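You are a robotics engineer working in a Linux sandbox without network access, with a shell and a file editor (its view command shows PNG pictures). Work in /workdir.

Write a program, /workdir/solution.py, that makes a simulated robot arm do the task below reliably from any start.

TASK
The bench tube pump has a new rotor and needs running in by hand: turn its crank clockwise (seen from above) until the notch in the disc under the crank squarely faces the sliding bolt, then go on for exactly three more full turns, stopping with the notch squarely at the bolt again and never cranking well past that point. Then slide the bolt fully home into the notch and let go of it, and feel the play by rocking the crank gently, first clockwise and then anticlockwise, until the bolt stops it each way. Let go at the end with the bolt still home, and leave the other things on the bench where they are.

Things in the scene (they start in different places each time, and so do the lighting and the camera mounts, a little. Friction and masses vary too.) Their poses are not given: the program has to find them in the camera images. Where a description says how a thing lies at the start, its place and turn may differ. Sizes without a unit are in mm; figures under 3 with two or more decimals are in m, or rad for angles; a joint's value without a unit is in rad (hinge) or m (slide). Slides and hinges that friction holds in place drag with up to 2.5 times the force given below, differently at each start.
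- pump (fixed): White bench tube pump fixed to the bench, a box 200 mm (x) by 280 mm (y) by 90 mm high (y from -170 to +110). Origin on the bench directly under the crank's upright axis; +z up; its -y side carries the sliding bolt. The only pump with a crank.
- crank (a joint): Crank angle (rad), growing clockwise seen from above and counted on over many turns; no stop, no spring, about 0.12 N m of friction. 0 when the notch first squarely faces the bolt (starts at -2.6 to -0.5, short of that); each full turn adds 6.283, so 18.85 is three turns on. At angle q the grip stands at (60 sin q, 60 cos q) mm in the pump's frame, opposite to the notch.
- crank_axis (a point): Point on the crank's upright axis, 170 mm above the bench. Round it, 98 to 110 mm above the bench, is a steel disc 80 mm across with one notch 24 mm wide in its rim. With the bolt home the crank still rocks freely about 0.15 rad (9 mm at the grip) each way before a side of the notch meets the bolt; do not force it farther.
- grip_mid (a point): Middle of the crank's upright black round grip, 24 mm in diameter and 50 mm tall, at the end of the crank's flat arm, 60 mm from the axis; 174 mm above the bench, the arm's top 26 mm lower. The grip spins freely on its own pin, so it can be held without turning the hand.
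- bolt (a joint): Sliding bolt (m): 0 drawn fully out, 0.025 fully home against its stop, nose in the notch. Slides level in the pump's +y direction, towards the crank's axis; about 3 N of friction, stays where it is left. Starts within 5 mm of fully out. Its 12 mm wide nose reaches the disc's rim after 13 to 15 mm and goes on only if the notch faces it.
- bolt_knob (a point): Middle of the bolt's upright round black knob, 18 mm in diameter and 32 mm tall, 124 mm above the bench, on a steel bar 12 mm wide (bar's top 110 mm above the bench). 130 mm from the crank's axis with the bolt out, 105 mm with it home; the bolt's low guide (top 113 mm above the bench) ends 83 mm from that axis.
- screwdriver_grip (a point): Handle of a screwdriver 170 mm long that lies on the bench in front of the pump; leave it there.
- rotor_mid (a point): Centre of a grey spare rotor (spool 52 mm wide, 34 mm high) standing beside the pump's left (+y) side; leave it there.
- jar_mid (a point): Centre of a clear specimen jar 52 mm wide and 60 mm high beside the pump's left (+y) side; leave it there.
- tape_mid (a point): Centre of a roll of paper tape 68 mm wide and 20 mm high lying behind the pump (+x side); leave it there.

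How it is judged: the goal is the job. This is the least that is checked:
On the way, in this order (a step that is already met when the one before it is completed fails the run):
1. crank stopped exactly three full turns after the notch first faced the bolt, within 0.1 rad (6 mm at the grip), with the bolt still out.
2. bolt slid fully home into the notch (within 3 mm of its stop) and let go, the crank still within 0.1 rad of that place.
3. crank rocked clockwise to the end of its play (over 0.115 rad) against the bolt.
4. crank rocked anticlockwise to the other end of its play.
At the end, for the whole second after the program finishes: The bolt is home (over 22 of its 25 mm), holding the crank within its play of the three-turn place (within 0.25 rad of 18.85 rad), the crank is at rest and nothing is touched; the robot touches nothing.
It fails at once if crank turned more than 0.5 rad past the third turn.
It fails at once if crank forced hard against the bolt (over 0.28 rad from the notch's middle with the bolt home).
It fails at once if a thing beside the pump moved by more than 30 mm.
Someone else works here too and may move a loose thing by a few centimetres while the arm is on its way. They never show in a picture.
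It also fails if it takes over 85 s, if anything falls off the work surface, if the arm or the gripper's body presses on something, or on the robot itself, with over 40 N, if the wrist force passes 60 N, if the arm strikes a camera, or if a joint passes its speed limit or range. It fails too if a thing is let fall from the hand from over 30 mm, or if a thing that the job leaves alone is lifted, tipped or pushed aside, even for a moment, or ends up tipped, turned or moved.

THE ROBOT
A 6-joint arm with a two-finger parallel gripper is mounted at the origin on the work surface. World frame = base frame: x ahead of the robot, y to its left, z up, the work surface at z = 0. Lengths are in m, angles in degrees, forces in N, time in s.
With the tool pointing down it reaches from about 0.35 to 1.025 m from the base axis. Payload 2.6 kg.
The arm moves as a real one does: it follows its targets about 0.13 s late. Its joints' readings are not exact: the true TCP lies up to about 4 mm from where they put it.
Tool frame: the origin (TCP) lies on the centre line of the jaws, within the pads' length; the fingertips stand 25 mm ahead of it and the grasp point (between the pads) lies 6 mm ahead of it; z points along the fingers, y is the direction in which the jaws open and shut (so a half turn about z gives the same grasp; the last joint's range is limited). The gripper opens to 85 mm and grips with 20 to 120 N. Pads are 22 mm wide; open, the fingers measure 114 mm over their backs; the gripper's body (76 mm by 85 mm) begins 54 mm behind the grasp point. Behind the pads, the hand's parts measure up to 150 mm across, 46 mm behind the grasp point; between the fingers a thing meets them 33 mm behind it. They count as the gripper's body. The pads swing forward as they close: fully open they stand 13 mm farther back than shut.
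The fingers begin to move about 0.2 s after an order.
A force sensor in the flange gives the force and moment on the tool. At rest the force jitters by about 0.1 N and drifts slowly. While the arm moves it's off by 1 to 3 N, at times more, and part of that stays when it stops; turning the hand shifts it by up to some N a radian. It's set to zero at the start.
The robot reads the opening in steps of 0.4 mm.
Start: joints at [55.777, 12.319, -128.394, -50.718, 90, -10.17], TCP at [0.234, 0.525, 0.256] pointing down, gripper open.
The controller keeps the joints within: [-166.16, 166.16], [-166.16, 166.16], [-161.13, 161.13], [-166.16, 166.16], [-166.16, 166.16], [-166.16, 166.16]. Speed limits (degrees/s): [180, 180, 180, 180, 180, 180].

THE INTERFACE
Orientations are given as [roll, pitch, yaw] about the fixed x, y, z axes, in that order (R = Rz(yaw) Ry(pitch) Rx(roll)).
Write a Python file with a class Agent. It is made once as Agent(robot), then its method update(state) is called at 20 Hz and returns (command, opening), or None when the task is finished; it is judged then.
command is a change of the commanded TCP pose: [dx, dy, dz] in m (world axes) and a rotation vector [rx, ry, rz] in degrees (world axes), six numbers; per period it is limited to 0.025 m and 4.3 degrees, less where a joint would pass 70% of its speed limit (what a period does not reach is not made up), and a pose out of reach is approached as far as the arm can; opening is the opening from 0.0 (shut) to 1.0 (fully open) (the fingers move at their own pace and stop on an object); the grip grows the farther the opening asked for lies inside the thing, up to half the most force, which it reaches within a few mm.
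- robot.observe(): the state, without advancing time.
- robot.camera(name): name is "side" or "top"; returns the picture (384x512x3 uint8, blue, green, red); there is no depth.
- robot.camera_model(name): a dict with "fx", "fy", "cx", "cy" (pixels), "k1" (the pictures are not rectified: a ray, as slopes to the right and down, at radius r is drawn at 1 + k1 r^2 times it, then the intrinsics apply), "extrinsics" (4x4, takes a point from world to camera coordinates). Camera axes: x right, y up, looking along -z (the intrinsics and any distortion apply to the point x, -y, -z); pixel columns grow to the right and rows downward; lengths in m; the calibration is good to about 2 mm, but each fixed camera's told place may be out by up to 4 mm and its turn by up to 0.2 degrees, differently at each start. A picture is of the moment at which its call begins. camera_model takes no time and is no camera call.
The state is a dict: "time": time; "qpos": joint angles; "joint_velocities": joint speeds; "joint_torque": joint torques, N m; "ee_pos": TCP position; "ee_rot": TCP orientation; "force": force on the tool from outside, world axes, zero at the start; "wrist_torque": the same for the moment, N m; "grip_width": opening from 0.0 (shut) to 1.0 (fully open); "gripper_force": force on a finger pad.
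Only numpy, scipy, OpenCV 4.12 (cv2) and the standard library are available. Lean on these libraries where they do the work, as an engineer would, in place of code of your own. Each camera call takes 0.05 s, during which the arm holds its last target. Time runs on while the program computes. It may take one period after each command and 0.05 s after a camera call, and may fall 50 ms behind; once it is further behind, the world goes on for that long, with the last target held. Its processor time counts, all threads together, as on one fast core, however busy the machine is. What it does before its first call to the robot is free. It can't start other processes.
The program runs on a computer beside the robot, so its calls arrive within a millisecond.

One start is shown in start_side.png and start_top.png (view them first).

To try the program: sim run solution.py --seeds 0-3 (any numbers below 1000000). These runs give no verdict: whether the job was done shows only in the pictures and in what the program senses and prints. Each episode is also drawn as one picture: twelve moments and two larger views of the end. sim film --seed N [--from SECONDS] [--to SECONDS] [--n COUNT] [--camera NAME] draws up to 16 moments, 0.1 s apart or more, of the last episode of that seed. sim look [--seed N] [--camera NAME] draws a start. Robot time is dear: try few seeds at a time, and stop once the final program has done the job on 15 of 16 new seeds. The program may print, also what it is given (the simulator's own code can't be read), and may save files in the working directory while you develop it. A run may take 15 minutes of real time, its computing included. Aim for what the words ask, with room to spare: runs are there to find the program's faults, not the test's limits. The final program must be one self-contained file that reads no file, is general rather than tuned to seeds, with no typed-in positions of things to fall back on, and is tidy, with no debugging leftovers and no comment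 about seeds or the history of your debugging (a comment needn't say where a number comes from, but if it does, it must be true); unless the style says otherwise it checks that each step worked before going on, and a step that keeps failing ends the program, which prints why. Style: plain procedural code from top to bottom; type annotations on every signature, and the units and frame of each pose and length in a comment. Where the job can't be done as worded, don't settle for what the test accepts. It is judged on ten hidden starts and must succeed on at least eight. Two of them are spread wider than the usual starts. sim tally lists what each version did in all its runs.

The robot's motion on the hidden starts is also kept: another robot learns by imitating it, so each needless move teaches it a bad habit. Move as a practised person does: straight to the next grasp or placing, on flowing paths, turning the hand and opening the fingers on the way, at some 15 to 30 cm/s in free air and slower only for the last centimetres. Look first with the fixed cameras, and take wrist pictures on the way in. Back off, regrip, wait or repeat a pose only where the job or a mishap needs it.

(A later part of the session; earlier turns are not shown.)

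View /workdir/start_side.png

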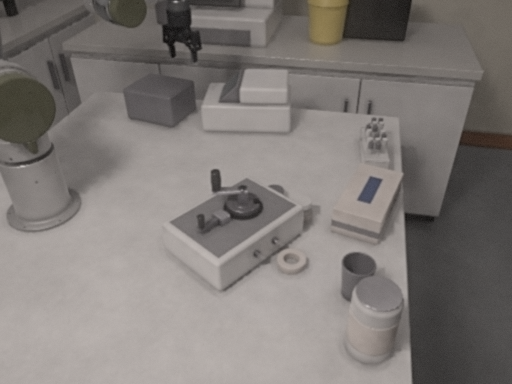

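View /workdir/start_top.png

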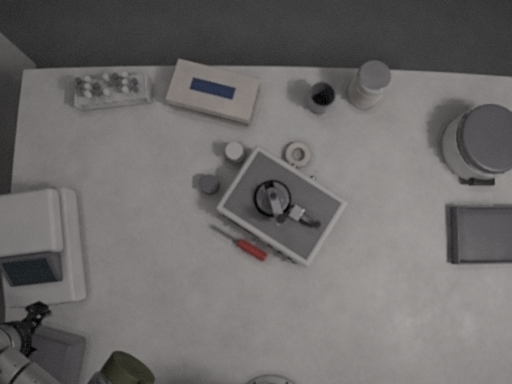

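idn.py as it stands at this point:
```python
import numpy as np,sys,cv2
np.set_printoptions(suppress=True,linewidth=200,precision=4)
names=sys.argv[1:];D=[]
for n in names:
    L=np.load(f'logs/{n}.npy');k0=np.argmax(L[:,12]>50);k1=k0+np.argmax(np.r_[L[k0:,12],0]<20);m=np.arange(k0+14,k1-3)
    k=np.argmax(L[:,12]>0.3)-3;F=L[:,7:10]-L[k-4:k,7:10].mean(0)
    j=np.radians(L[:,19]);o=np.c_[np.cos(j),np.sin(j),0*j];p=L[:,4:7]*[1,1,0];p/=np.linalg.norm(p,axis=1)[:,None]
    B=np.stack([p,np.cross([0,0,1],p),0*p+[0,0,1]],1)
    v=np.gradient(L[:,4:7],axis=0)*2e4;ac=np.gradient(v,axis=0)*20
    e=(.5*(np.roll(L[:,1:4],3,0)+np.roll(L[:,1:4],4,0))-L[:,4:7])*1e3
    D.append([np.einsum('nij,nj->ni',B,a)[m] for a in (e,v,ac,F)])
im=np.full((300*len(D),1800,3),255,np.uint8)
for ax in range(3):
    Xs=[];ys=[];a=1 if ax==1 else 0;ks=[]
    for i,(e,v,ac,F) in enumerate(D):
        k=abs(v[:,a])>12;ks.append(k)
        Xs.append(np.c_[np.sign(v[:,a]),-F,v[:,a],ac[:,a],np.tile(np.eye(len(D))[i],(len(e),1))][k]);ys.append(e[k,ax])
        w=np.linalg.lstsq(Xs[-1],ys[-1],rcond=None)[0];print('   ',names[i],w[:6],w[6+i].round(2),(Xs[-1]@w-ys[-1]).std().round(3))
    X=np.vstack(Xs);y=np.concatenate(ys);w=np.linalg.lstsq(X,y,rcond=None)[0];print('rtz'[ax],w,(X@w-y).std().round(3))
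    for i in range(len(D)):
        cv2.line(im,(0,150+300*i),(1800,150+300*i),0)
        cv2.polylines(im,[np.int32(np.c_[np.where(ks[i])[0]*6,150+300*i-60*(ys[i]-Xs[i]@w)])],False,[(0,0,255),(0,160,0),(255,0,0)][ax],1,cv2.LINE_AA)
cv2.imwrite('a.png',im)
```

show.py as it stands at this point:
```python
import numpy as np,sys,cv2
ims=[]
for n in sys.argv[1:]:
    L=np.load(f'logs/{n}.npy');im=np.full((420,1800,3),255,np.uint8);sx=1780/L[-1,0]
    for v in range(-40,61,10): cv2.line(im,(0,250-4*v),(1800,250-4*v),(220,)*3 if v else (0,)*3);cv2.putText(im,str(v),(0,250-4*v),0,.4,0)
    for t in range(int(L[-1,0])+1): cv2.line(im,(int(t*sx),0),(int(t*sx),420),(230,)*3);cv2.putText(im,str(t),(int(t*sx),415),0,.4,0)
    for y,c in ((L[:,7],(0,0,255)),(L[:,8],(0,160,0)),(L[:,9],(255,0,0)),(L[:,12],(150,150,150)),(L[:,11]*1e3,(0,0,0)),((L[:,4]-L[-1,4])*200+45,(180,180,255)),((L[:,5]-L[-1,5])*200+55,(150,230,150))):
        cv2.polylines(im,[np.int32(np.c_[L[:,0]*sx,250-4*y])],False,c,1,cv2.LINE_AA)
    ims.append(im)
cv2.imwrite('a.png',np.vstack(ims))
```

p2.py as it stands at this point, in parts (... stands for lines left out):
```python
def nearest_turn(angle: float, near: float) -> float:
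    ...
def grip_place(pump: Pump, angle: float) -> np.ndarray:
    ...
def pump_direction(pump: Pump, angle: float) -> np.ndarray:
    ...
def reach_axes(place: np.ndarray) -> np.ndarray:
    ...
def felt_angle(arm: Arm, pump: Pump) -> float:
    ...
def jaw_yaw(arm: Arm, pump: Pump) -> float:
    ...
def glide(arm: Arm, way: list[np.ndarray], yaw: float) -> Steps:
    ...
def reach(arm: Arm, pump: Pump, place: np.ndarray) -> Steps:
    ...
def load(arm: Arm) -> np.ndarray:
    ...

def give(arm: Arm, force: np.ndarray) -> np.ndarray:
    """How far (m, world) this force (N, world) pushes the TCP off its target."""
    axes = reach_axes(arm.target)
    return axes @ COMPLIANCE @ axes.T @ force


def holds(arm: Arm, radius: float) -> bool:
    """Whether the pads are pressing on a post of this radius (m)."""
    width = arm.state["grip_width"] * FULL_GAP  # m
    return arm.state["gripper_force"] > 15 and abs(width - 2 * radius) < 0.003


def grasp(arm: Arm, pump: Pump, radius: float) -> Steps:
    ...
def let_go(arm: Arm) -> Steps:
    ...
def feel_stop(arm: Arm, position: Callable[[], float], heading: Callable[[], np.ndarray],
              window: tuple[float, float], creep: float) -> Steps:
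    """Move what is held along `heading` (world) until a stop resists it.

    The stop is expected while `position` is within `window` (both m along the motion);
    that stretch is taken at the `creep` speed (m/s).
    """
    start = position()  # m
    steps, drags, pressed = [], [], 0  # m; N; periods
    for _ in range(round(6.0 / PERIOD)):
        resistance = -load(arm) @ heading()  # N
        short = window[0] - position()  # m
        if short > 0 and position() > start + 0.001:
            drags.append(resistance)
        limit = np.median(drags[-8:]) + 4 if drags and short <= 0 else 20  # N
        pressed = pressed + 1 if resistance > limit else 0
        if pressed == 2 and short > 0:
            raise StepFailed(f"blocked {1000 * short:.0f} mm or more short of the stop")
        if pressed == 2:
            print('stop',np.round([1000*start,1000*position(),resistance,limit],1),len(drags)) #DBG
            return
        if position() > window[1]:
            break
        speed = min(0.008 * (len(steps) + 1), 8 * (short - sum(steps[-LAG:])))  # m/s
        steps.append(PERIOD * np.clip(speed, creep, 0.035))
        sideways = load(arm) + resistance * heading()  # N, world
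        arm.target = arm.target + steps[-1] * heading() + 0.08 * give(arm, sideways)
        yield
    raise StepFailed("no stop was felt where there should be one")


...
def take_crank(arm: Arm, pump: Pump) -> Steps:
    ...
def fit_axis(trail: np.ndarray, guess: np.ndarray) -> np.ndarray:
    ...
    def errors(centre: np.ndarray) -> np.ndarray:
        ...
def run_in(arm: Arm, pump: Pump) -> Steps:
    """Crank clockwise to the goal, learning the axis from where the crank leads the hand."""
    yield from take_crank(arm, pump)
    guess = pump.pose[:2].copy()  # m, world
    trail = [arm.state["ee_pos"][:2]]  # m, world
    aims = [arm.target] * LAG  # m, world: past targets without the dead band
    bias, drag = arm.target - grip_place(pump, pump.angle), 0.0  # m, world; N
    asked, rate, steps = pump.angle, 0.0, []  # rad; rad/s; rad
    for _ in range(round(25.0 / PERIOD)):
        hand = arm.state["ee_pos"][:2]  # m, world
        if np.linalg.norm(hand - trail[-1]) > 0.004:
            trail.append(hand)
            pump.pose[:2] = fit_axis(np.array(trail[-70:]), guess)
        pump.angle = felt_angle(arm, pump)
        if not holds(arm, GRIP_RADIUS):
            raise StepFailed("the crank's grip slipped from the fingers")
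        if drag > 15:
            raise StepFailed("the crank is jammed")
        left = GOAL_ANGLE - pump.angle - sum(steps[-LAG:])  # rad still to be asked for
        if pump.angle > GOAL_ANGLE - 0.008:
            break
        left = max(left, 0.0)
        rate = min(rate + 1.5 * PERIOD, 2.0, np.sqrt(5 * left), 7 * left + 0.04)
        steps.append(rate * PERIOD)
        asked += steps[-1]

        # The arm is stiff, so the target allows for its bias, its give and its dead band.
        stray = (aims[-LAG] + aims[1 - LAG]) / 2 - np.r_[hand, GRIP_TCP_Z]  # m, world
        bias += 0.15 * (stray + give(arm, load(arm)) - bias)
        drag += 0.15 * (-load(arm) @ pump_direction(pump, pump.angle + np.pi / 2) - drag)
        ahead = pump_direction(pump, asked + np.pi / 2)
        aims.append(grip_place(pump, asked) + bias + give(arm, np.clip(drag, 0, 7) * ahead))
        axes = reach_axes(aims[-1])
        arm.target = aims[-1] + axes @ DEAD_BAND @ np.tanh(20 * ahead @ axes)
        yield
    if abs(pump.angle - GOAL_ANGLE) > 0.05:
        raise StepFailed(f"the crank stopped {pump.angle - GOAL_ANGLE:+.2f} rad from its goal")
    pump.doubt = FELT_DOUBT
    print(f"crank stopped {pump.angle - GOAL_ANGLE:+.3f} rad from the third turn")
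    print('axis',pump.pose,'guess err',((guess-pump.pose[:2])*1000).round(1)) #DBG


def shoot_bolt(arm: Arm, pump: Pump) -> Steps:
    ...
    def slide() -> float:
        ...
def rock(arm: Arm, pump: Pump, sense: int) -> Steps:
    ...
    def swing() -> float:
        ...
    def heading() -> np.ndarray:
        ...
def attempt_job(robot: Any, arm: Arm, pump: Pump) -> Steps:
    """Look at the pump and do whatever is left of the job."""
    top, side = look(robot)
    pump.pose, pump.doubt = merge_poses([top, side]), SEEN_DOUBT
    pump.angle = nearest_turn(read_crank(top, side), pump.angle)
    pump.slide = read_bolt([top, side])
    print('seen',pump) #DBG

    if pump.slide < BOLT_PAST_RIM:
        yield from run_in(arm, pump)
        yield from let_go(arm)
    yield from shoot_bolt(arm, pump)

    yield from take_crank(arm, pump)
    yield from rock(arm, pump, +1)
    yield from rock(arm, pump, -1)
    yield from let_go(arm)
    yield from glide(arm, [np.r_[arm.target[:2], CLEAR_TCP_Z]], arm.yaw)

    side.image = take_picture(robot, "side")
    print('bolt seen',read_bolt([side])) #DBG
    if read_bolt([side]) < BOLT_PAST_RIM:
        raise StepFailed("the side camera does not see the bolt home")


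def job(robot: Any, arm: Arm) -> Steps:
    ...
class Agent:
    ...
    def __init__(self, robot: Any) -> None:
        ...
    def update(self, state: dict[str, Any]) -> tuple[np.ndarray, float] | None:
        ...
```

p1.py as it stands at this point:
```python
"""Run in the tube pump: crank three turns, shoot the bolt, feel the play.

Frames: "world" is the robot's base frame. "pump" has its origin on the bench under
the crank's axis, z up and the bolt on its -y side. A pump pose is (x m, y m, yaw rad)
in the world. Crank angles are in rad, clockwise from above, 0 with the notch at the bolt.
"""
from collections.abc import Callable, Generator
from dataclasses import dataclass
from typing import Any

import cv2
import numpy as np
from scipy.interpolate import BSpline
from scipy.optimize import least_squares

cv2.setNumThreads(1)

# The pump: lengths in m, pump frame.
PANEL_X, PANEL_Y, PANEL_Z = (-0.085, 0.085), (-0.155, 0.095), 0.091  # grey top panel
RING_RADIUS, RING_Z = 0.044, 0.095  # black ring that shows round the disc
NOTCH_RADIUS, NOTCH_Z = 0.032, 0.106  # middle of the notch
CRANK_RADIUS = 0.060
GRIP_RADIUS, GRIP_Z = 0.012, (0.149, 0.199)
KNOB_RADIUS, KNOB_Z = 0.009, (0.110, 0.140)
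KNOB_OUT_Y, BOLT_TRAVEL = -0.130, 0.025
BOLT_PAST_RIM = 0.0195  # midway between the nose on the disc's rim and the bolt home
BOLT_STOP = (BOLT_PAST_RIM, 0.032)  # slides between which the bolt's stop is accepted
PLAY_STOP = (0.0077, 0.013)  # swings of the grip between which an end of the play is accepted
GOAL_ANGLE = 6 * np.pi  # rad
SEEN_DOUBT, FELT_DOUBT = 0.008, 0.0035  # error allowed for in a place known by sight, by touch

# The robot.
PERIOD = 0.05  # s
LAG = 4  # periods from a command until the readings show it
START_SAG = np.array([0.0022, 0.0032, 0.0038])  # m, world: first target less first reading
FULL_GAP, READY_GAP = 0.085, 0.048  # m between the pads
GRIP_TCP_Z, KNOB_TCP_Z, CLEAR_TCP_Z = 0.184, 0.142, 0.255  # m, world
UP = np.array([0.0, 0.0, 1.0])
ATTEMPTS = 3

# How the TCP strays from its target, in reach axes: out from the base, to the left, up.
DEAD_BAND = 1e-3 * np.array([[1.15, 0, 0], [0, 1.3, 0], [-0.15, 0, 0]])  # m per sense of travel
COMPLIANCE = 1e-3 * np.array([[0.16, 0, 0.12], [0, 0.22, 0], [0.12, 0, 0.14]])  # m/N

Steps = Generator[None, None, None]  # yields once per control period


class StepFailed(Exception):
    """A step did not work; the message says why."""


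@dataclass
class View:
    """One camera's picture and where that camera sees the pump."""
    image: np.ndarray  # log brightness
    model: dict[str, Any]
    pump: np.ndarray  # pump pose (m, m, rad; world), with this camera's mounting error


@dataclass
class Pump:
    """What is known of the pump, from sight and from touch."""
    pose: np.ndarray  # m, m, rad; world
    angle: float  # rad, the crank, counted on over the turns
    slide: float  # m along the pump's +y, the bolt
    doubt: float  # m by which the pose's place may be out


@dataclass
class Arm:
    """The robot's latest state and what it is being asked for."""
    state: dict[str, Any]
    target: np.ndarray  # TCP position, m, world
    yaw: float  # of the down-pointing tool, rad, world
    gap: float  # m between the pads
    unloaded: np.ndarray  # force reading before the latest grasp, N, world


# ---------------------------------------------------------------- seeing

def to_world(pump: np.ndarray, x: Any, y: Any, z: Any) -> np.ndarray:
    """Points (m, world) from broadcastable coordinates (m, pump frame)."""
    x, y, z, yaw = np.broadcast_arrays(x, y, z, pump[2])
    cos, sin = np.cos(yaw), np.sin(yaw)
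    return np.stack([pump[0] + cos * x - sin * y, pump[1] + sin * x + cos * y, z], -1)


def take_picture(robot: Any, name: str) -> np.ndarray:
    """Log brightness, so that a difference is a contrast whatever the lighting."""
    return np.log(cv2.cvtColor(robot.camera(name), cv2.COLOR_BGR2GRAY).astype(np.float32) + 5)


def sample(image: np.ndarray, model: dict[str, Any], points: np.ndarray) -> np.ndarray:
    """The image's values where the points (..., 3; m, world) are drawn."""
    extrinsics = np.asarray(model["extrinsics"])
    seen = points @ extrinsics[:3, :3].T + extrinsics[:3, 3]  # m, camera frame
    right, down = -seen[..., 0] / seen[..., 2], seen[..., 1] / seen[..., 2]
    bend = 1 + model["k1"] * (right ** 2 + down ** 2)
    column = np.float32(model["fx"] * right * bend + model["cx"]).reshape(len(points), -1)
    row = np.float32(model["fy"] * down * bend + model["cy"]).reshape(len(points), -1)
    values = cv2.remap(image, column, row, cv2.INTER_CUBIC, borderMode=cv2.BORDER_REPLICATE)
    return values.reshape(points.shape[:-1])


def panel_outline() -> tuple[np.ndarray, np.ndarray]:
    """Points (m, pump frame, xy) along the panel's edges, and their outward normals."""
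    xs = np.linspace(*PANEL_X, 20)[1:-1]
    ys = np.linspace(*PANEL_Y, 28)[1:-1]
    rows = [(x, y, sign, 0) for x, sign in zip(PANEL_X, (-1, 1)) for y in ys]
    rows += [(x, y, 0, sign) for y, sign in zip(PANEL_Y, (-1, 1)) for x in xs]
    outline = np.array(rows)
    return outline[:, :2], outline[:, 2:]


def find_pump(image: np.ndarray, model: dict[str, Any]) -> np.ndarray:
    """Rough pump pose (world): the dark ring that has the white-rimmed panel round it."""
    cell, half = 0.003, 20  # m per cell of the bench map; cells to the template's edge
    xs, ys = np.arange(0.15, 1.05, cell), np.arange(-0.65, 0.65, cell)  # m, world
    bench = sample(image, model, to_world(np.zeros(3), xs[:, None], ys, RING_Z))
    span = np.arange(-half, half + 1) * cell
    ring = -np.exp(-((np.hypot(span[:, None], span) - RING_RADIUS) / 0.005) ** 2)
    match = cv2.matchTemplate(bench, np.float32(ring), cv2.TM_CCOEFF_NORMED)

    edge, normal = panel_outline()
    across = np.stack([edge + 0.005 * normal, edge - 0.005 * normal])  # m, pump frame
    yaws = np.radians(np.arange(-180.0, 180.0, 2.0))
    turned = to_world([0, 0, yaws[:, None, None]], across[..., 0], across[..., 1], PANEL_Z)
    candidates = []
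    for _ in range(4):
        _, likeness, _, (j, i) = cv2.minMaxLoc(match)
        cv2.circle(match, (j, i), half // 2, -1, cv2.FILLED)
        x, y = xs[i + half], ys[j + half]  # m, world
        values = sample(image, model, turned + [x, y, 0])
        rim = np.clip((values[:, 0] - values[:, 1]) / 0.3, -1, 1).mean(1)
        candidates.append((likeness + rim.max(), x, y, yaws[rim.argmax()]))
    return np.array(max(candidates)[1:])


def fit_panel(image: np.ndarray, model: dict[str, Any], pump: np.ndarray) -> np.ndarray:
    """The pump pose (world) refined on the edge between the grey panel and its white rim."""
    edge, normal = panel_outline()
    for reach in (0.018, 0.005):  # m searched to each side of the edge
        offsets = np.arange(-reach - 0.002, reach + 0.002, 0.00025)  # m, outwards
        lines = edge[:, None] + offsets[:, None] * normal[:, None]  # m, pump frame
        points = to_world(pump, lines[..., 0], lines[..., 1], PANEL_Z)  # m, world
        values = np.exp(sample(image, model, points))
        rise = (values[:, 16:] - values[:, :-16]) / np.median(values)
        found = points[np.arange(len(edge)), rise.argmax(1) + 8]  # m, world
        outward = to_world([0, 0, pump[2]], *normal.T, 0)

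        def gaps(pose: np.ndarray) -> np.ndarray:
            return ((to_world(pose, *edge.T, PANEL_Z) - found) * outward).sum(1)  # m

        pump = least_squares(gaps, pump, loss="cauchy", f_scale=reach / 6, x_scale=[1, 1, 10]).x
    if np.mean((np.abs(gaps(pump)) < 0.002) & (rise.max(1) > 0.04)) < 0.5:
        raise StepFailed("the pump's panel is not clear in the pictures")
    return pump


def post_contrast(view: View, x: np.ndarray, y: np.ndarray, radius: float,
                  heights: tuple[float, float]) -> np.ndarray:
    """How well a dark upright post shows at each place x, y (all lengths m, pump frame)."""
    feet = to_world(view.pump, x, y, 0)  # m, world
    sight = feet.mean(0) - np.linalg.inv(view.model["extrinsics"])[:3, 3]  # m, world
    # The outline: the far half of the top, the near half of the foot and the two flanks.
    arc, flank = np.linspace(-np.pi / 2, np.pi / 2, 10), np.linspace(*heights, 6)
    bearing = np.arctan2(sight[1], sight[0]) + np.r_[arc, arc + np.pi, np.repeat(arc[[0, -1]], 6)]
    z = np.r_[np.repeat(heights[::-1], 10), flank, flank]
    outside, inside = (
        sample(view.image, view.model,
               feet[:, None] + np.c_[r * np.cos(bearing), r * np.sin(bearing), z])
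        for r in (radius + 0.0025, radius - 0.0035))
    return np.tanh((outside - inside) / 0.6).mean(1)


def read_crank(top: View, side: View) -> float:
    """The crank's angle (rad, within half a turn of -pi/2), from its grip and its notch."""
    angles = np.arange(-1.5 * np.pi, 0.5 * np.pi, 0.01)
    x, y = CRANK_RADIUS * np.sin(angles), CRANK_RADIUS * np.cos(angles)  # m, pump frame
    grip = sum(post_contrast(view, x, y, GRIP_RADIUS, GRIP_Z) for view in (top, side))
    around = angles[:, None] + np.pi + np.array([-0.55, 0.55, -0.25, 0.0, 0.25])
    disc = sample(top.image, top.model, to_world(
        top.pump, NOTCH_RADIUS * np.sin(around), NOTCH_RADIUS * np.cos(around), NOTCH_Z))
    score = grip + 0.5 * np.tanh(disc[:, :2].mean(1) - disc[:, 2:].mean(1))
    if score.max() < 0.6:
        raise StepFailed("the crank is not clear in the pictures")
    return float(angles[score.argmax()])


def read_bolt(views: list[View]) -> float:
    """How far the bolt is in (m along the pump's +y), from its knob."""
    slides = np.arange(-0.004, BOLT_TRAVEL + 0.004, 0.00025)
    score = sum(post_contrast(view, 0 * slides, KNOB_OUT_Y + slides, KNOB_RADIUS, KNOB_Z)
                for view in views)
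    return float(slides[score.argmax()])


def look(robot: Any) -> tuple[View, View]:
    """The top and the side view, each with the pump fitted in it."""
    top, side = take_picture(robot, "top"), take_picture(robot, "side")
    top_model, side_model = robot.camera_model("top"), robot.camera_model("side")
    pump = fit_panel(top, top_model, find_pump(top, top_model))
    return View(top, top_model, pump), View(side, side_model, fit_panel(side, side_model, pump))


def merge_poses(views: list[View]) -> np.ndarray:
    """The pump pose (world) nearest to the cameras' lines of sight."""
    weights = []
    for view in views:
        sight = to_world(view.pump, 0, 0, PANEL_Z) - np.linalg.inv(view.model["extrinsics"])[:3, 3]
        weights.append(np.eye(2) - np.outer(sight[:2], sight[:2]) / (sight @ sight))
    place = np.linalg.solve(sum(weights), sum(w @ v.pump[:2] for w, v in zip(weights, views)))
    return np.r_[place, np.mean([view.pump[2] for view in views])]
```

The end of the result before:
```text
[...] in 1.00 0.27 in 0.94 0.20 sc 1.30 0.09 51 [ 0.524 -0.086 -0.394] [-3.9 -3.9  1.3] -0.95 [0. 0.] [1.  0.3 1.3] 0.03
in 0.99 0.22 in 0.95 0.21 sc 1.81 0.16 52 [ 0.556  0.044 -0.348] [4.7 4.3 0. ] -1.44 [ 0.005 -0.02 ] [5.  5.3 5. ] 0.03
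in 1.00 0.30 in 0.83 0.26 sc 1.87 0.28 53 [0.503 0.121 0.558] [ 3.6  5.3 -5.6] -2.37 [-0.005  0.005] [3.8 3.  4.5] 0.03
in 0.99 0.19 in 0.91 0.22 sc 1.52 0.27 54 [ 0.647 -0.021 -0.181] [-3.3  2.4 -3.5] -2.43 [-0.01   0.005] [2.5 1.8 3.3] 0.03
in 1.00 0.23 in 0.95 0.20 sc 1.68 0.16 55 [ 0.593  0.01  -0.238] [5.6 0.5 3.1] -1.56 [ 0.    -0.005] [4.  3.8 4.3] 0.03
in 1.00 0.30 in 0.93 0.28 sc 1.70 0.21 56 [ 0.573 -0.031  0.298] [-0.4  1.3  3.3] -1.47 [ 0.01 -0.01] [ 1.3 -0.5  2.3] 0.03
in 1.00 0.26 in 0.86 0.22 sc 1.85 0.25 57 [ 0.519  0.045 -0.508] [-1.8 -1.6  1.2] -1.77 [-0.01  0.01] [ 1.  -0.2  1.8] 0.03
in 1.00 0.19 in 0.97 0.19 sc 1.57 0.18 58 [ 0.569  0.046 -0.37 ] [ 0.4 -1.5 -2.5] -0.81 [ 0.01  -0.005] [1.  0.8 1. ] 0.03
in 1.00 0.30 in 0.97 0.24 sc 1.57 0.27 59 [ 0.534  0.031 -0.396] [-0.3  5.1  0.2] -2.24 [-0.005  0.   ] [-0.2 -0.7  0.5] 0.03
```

```bash
cd /workdir; sed -i "s/    print('bolt seen',read_bolt(\[side\])) #DBG/    top.image=take_picture(robot,'top');print('bolt seen',[round(1000*read_bolt(v),1) for v in ([side],[top],[top,side])]) #DBG/" p2.py
cat > r.sh <<'E'
cat p1.py p2.py logw.py > dev.py
for s in "$@"; do sim run dev.py --seeds $s > o.txt; grep -v -E "drawn|printed|^1 run|ID|met its|play ends" o.txt; cp logs/last.npy logs/D$s.npy; done
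E
cat > pad.py <<'E'
import numpy as np,sys
for n in sys.argv[1:]:
    L=np.load(f'logs/{n}.npy');k0=np.argmax(L[:,12]>50);k1=k0+np.argmax(np.r_[L[k0:,12],0]<20);o=[]
    y=np.radians(L[k0,15]-90);ex=np.array([np.cos(y),np.sin(y)]);ey=np.array([-ex[1],ex[0]])
    for m in np.array_split(np.arange(k0+5,k1-5),3):
        o.append(-1e3*np.linalg.lstsq(np.c_[L[m,7:9]@ex,L[m,7:9]@ey,0*m+1],L[m,18],rcond=None)[0][0])
    print(n,'offset on pads mm',np.round(o,1))
E
sh r.sh 24 31 40 11 44 35; python3 pad.py C0 C1 D24 D31 D40 D11 D44 D35; python3 show.py D24 D31 D11 D44
```

View /workdir/a.png

```text
seed 24: ran (27.8 s)
  peaks (forces smoothed over 0.04 s; joint_speed as a share of its limit): {'wrist_N': 27.79, 'joint_speed': 0.34}
    seen Pump(pose=array([ 0.47870757, -0.05088184,  0.11226245]), angle=-1.4323889803847596, slide=0.003750000000000007, doubt=0.008)
    crank stopped -0.008 rad from the third turn
    axis [ 0.47971659 -0.05145294  0.11226245] guess err [-0.2  0.9]
    stop [ 3.8 26.1 10.8  7.8] 14
    stop [-0.5  9.8  9.7  7.7] 9
    stop [-9.8 10.3 10.4  8.3] 20
    bolt seen [25.3, 23.3, 24.3]
seed 31: ran (28.0 s)
  peaks (forces smoothed over 0.04 s; joint_speed as a share of its limit): {'wrist_N': 27.13, 'joint_speed': 0.24}
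    seen Pump(pose=array([ 0.60482282, -0.11043708, -0.21141899]), angle=-1.1623889803847653, slide=0.0005000000000000039, doubt=0.008)
    crank stopped -0.007 rad from the third turn
    axis [ 0.60203427 -0.11261284 -0.21141899] guess err [1.9 2.5]
    stop [ 0.5 25.5 12.4  9.9] 18
    stop [-0.4  9.2 10.5  8.1] 11
    stop [-9.2 10.8 10.8  8.4] 13
    bolt seen [25.8, 24.3, 25.3]
seed 40: ran (26.8 s)
  peaks (forces smoothed over 0.04 s; joint_speed as a share of its limit): {'wrist_N': 25.08, 'joint_speed': 0.19}
    seen Pump(pose=array([ 0.61707982, -0.00689446, -0.45355842]), angle=-1.1423889803847658, slide=0.005000000000000008, doubt=0.008)
    crank stopped -0.005 rad from the third turn
    axis [ 0.61462915 -0.00741522 -0.45355842] guess err [1.9 1.2]
    stop [ 5.  25.5 10.1  7.6] 10
    stop [-0.3  9.6 10.4  8.4] 14
    stop [-9.6 10.4  9.5  8.1] 11
    bolt seen [25.0, 25.3, 25.3]
seed 11: ran (28.1 s)
  peaks (forces smoothed over 0.04 s; joint_speed as a share of its limit): {'wrist_N': 28.77, 'joint_speed': 0.23}
    seen Pump(pose=array([ 0.61294999, -0.03321101, -0.92346425]), angle=-2.2823889803847415, slide=0.004750000000000008, doubt=0.008)
    crank stopped -0.003 rad from the third turn
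    axis [ 0.61328375 -0.03084523 -0.92346425] guess err [-0.4 -2.3]
    stop [ 4.8 25.4 17.3 12.3] 14
    stop [-0.2  9.6  8.7  7.3] 14
    stop [-9.6 10.8 12.2  8.2] 22
    bolt seen [24.5, 25.3, 25.0]
seed 44: ran (28.05 s)
  peaks (forces smoothed over 0.04 s; joint_speed as a share of its limit): {'wrist_N': 32.36, 'joint_speed': 0.41}
    seen Pump(pose=array([ 0.52645475, -0.10545321,  0.58165204]), angle=-2.252388980384742, slide=0.005000000000000008, doubt=0.008)
    crank stopped -0.004 rad from the third turn
    axis [ 0.52647303 -0.10496628  0.58165204] guess err [ 0.5 -0. ]
    stop [ 5.  26.  15.9  9.4] 14
    stop [-0.3  9.5  8.4  6.8] 10
    stop [-9.5 10.7  8.3  7. ] 19
    bolt seen [25.5, 25.0, 25.5]
seed 35: ran (28.35 s)
  peaks (forces smoothed over 0.04 s; joint_speed as a share of its limit): {'wrist_N': 31.52, 'joint_speed': 0.33}
    seen Pump(pose=array([ 0.44673816, -0.07347825,  0.00439121]), angle=-2.4123889803847387, slide=0.0002500000000000037, doubt=0.008)
    crank stopped -0.007 rad from the third turn
    axis [ 0.44521005 -0.07331501  0.00439121] guess err [ 1.2 -0.5]
    stop [ 0.3 25.5 13.  10.1] 18
    stop [-0.4  9.8 10.4  8.2] 9
    stop [-9.8 10.4 11.3  7.8] 19
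    bolt seen [25.3, 23.8, 24.8]
C0 offset on pads mm [3.5 3.8 3.9]
C1 offset on pads mm [-0.5 -0.4 -0.1]
D24 offset on pads mm [ 0.5  0.  -0.1]
D31 offset on pads mm [4.7 4.5 4.2]
D40 offset on pads mm [1.5 1.9 2.2]
D11 offset on pads mm [-0.6  0.4  0.1]
D44 offset on pads mm [5.3 5.8 5.3]
D35 offset on pads mm [3.5 2.9 3.4]
```

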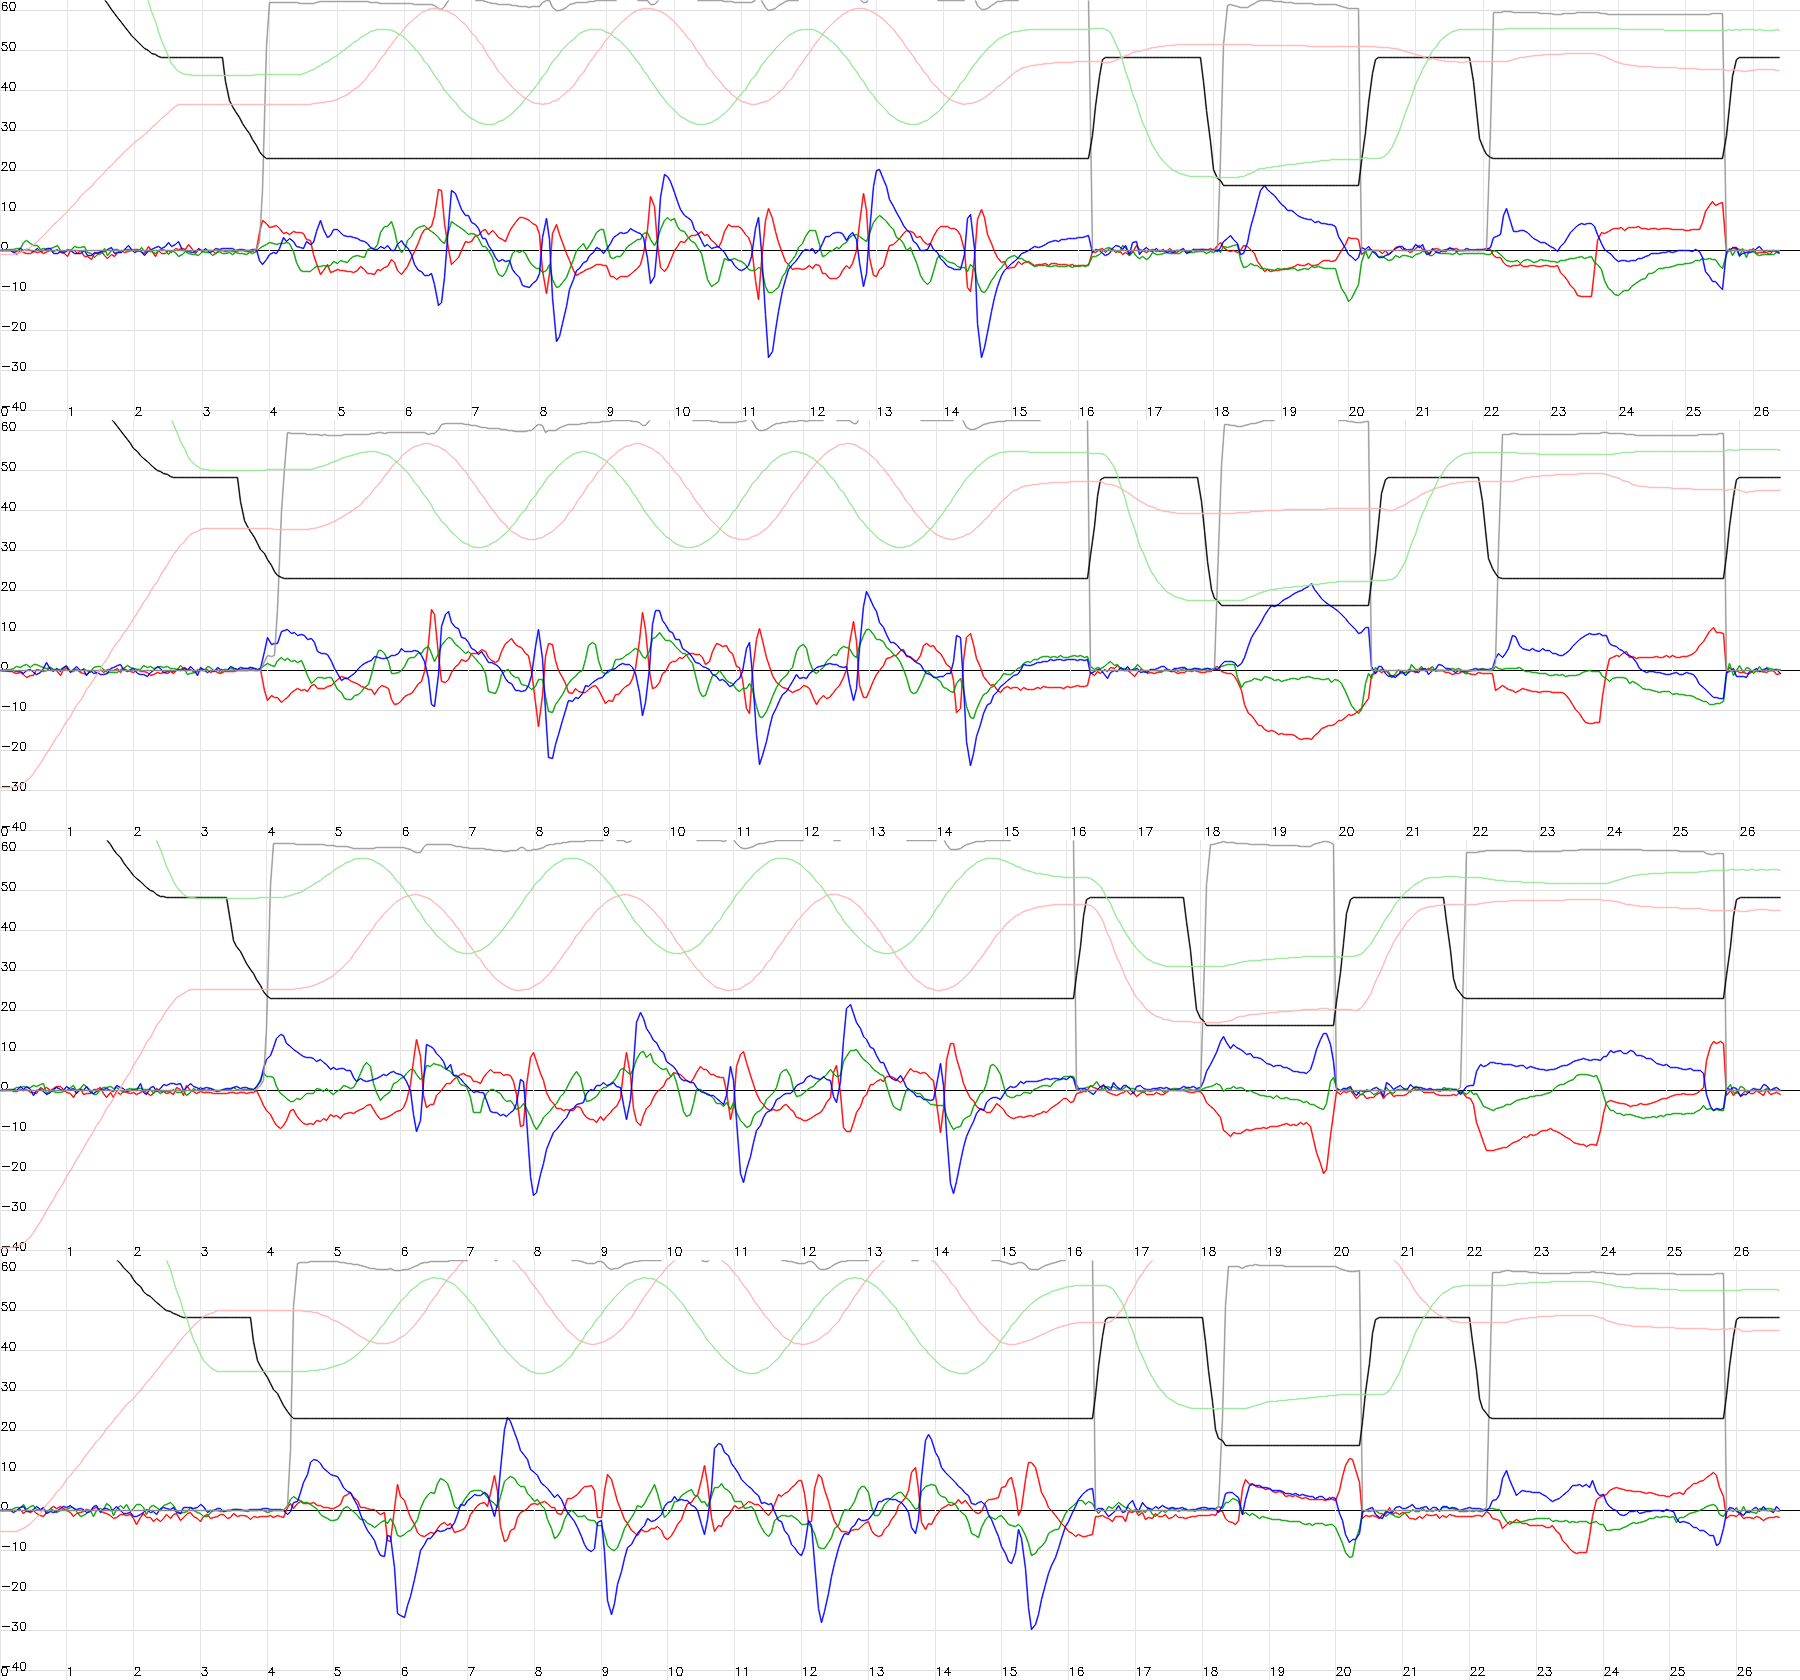

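```bash
cd /workdir; python3 idn.py C0 C1 D24 D31 D40 D11 D44 D35 B0 B1 A0 | cut -c1-110; python3 - <<'E'
def rep(a,b):
    global s
    assert s.count(a)==1,a
    s=s.replace(a,b)
s=open('p1.py').read()
rep("[[1.15, 0, 0], [0, 1.3, 0], [-0.15, 0, 0]]","[[1.1, 0, 0], [0, 1.3, 0], [-0.55, 0, 0]]")
open('p1.py','w').write(s)
s=open('p2.py').read()
rep('''def holds(''','''def dead_band(arm: Arm, heading: np.ndarray) -> np.ndarray:
    """How far (m, world) joint friction holds the TCP back as it moves along `heading` (world)."""
    axes = reach_axes(arm.target)
    return axes @ DEAD_BAND @ np.tanh(20 * heading @ axes)


def holds(''')
rep('''        axes = reach_axes(aims[-1])
        arm.target = aims[-1] + axes @ DEAD_BAND @ np.tanh(20 * ahead @ axes)
''','''        arm.target = aims[-1] + dead_band(arm, ahead)
''')
rep('''0  # m; N; periods
''','''0  # m; N; periods
    arm.target = arm.target + dead_band(arm, heading())
''')
rep("0.08 * give","0.15 * give")
rep('''    side.image = take_picture(robot, "side")
    top.image=take_picture(robot,'top');''','''    top.image, side.image = take_picture(robot, "top"), take_picture(robot, "side")
    ''')
rep('''    if read_bolt([side]) < BOLT_PAST_RIM:
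        raise StepFailed("the side camera does not see the bolt home")
''','''    pump.slide = read_bolt([top, side])
    if pump.slide < BOLT_PAST_RIM:
        raise StepFailed("the cameras do not see the bolt home")
    print(f"done: the cameras see the bolt {1000 * pump.slide:.1f} mm in")
''')
open('p2.py','w').write(s)
E
sh r.sh 31 44 8 50 | grep -v -E "done|axis|seen P"; python3 pad.py D8 D50;  python3 show.py D31 D44 D8 D50
```

View /workdir/a.png

```text
    C0 [ 1.0906  0.0476  0.0141  0.0789  0.0013 -0.0004] 0.39 0.195
    C1 [ 1.2065  0.1761 -0.0512  0.1232 -0.0074  0.0002] 1.53 0.242
    D24 [ 1.2634  0.2755 -0.0729  0.1838 -0.0163  0.0044] -0.76 0.409
    D31 [ 0.7358  0.0856 -0.0011  0.1062  0.0023  0.    ] -0.62 0.346
    D40 [ 1.0099 -0.0329  0.0238 -0.0035  0.0079  0.0013] -0.69 0.366
    D11 [ 1.0843  0.1412 -0.0373  0.1077 -0.0038  0.0029] -0.28 0.483
    D44 [ 0.2572  0.0668  0.0751  0.1171 -0.0004  0.0021] -0.72 0.741
    D35 [0.5645 0.073  0.0726 0.0677 0.0001 0.0036] -0.55 0.523
    B0 [ 1.5571  0.0643 -0.0086  0.0321  0.002   0.001 ] -0.66 0.217
    B1 [ 0.9146  0.2025 -0.032   0.1569 -0.0036 -0.0013] 1.53 0.234
    A0 [ 0.8299  0.1794 -0.0434  0.1532 -0.0051 -0.0009] 0.66 0.177
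r [ 0.9363  0.1668 -0.0377  0.1484 -0.0058  0.0012  0.3935  1.5551 -0.7797 -0.657  -0.7771 -0.3027 -0.713  -0.
    C0 [ 0.5582  0.0978  0.0729  0.05    0.0173 -0.0012] -0.29 0.345
    C1 [ 0.9104  0.013   0.092  -0.0305  0.01   -0.0023] 1.06 0.4
    D24 [0.6473 0.04   0.0494 0.0356 0.0068 0.0029] -0.01 0.45
    D31 [1.0618 0.0796 0.0382 0.0521 0.0124 0.0027] -0.68 0.443
    D40 [0.9991 0.0802 0.0483 0.0457 0.0125 0.002 ] -0.61 0.454
    D11 [ 1.3979 -0.003  -0.0091  0.0186  0.0058  0.0028] -0.38 0.661
    D44 [ 1.3176 -0.0949  0.1378 -0.0662 -0.0082  0.0031] 0.21 0.521
    D35 [ 0.9366 -0.0592  0.0724 -0.0682  0.0038  0.0015] 0.21 0.793
    B0 [1.0157 0.0317 0.2358 0.0148 0.0167 0.0008] -0.46 0.468
    B1 [ 1.1586  0.0494  0.2085 -0.0042  0.0061 -0.0005] 0.41 0.531
    A0 [0.9009 0.0775 0.1704 0.0453 0.0109 0.0003] 0.63 0.49
t [ 1.1717  0.0255  0.1537 -0.0344  0.0056  0.0006 -0.3733  1.0308  0.0487 -0.6761 -0.6063 -0.3562  0.3136  0.
    C0 [-0.6657  0.0814 -0.0124  0.1172 -0.0012  0.0002] 2.58 0.364
    C1 [-0.0913  0.1364 -0.0898  0.0959 -0.0107  0.0014] 2.6 0.278
    D24 [ 0.031  -0.0426 -0.0346 -0.0053 -0.0015  0.0021] 0.24 0.394
    D31 [-0.3933 -0.1132  0.0175 -0.0429  0.0086  0.0012] 0.69 0.73
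    D40 [-0.2311 -0.0992  0.0526 -0.0645  0.0068  0.0015] 0.53 0.565
    D11 [-0.3511 -0.1095  0.0214 -0.0395  0.0057  0.0012] 0.41 0.877
    D44 [-0.7387 -0.0237  0.0605  0.0182 -0.0009  0.0013] 0.13 0.392
    D35 [-0.3902 -0.053   0.0498 -0.0175  0.0013  0.001 ] 0.23 0.212
    B0 [ 0.0882  0.0545 -0.0242  0.0673 -0.0003  0.0006] 1.4 0.307
    B1 [-0.1605  0.1098 -0.0564  0.1332 -0.0058 -0.0005] 2.09 0.361
    A0 [-0.0076 -0.0021 -0.0032 -0.0132  0.0001 -0.0001] -0.21 0.014
z [-0.1677  0.0909 -0.0503  0.0931 -0.0066  0.001   2.5364  2.5964  0.2213  0.544   0.4349  0.2266  0.0613  0.
seed 31: ran (27.4 s)
  peaks (forces smoothed over 0.04 s; joint_speed as a share of its limit): {'wrist_N': 17.65, 'joint_speed': 0.24}
    crank stopped -0.007 rad from the third turn
    stop [ 0.5 25.5 11.1  9.7] 16
    stop [-0.4  9.9  9.5  8.4] 13
    stop [-9.9 10.1  9.6  8.6] 12
    bolt seen [25.8, 23.8, 25.3]
seed 44: ran (27.75 s)
  peaks (forces smoothed over 0.04 s; joint_speed as a share of its limit): {'wrist_N': 21.0, 'joint_speed': 0.41}
    crank stopped -0.007 rad from the third turn
    stop [ 5.  26.  14.8  9.7] 15
    stop [-0.4  9.6  8.   6.8] 10
    stop [-9.6 10.5  8.3  7.3] 14
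    bolt seen [25.5, 25.0, 25.5]
seed 8: ran (25.5 s)
  peaks (forces smoothed over 0.04 s; joint_speed as a share of its limit): {'wrist_N': 23.54, 'joint_speed': 0.54}
    crank stopped -0.008 rad from the third turn
    stop [ 2.  25.4 14.1 11. ] 16
    stop [-0.5  9.7  8.3  6.7] 10
    stop [-9.7 10.6 10.7  6.9] 16
    bolt seen [26.0, 25.8, 25.8]
seed 50: ran (28.05 s)
  peaks (forces smoothed over 0.04 s; joint_speed as a share of its limit): {'wrist_N': 21.03, 'joint_speed': 0.47}
    crank stopped -0.006 rad from the third turn
    stop [ 4.  26.1 15.  10.1] 14
    stop [-0.4 10.  10.1  9.2] 14
    stop [-10.   10.4  10.2   9.2] 20
    bolt seen [25.0, 24.3, 24.8]
D8 offset on pads mm [4.4 4.1 4. ]
D50 offset on pads mm [6.2 7.2 6.7]
```

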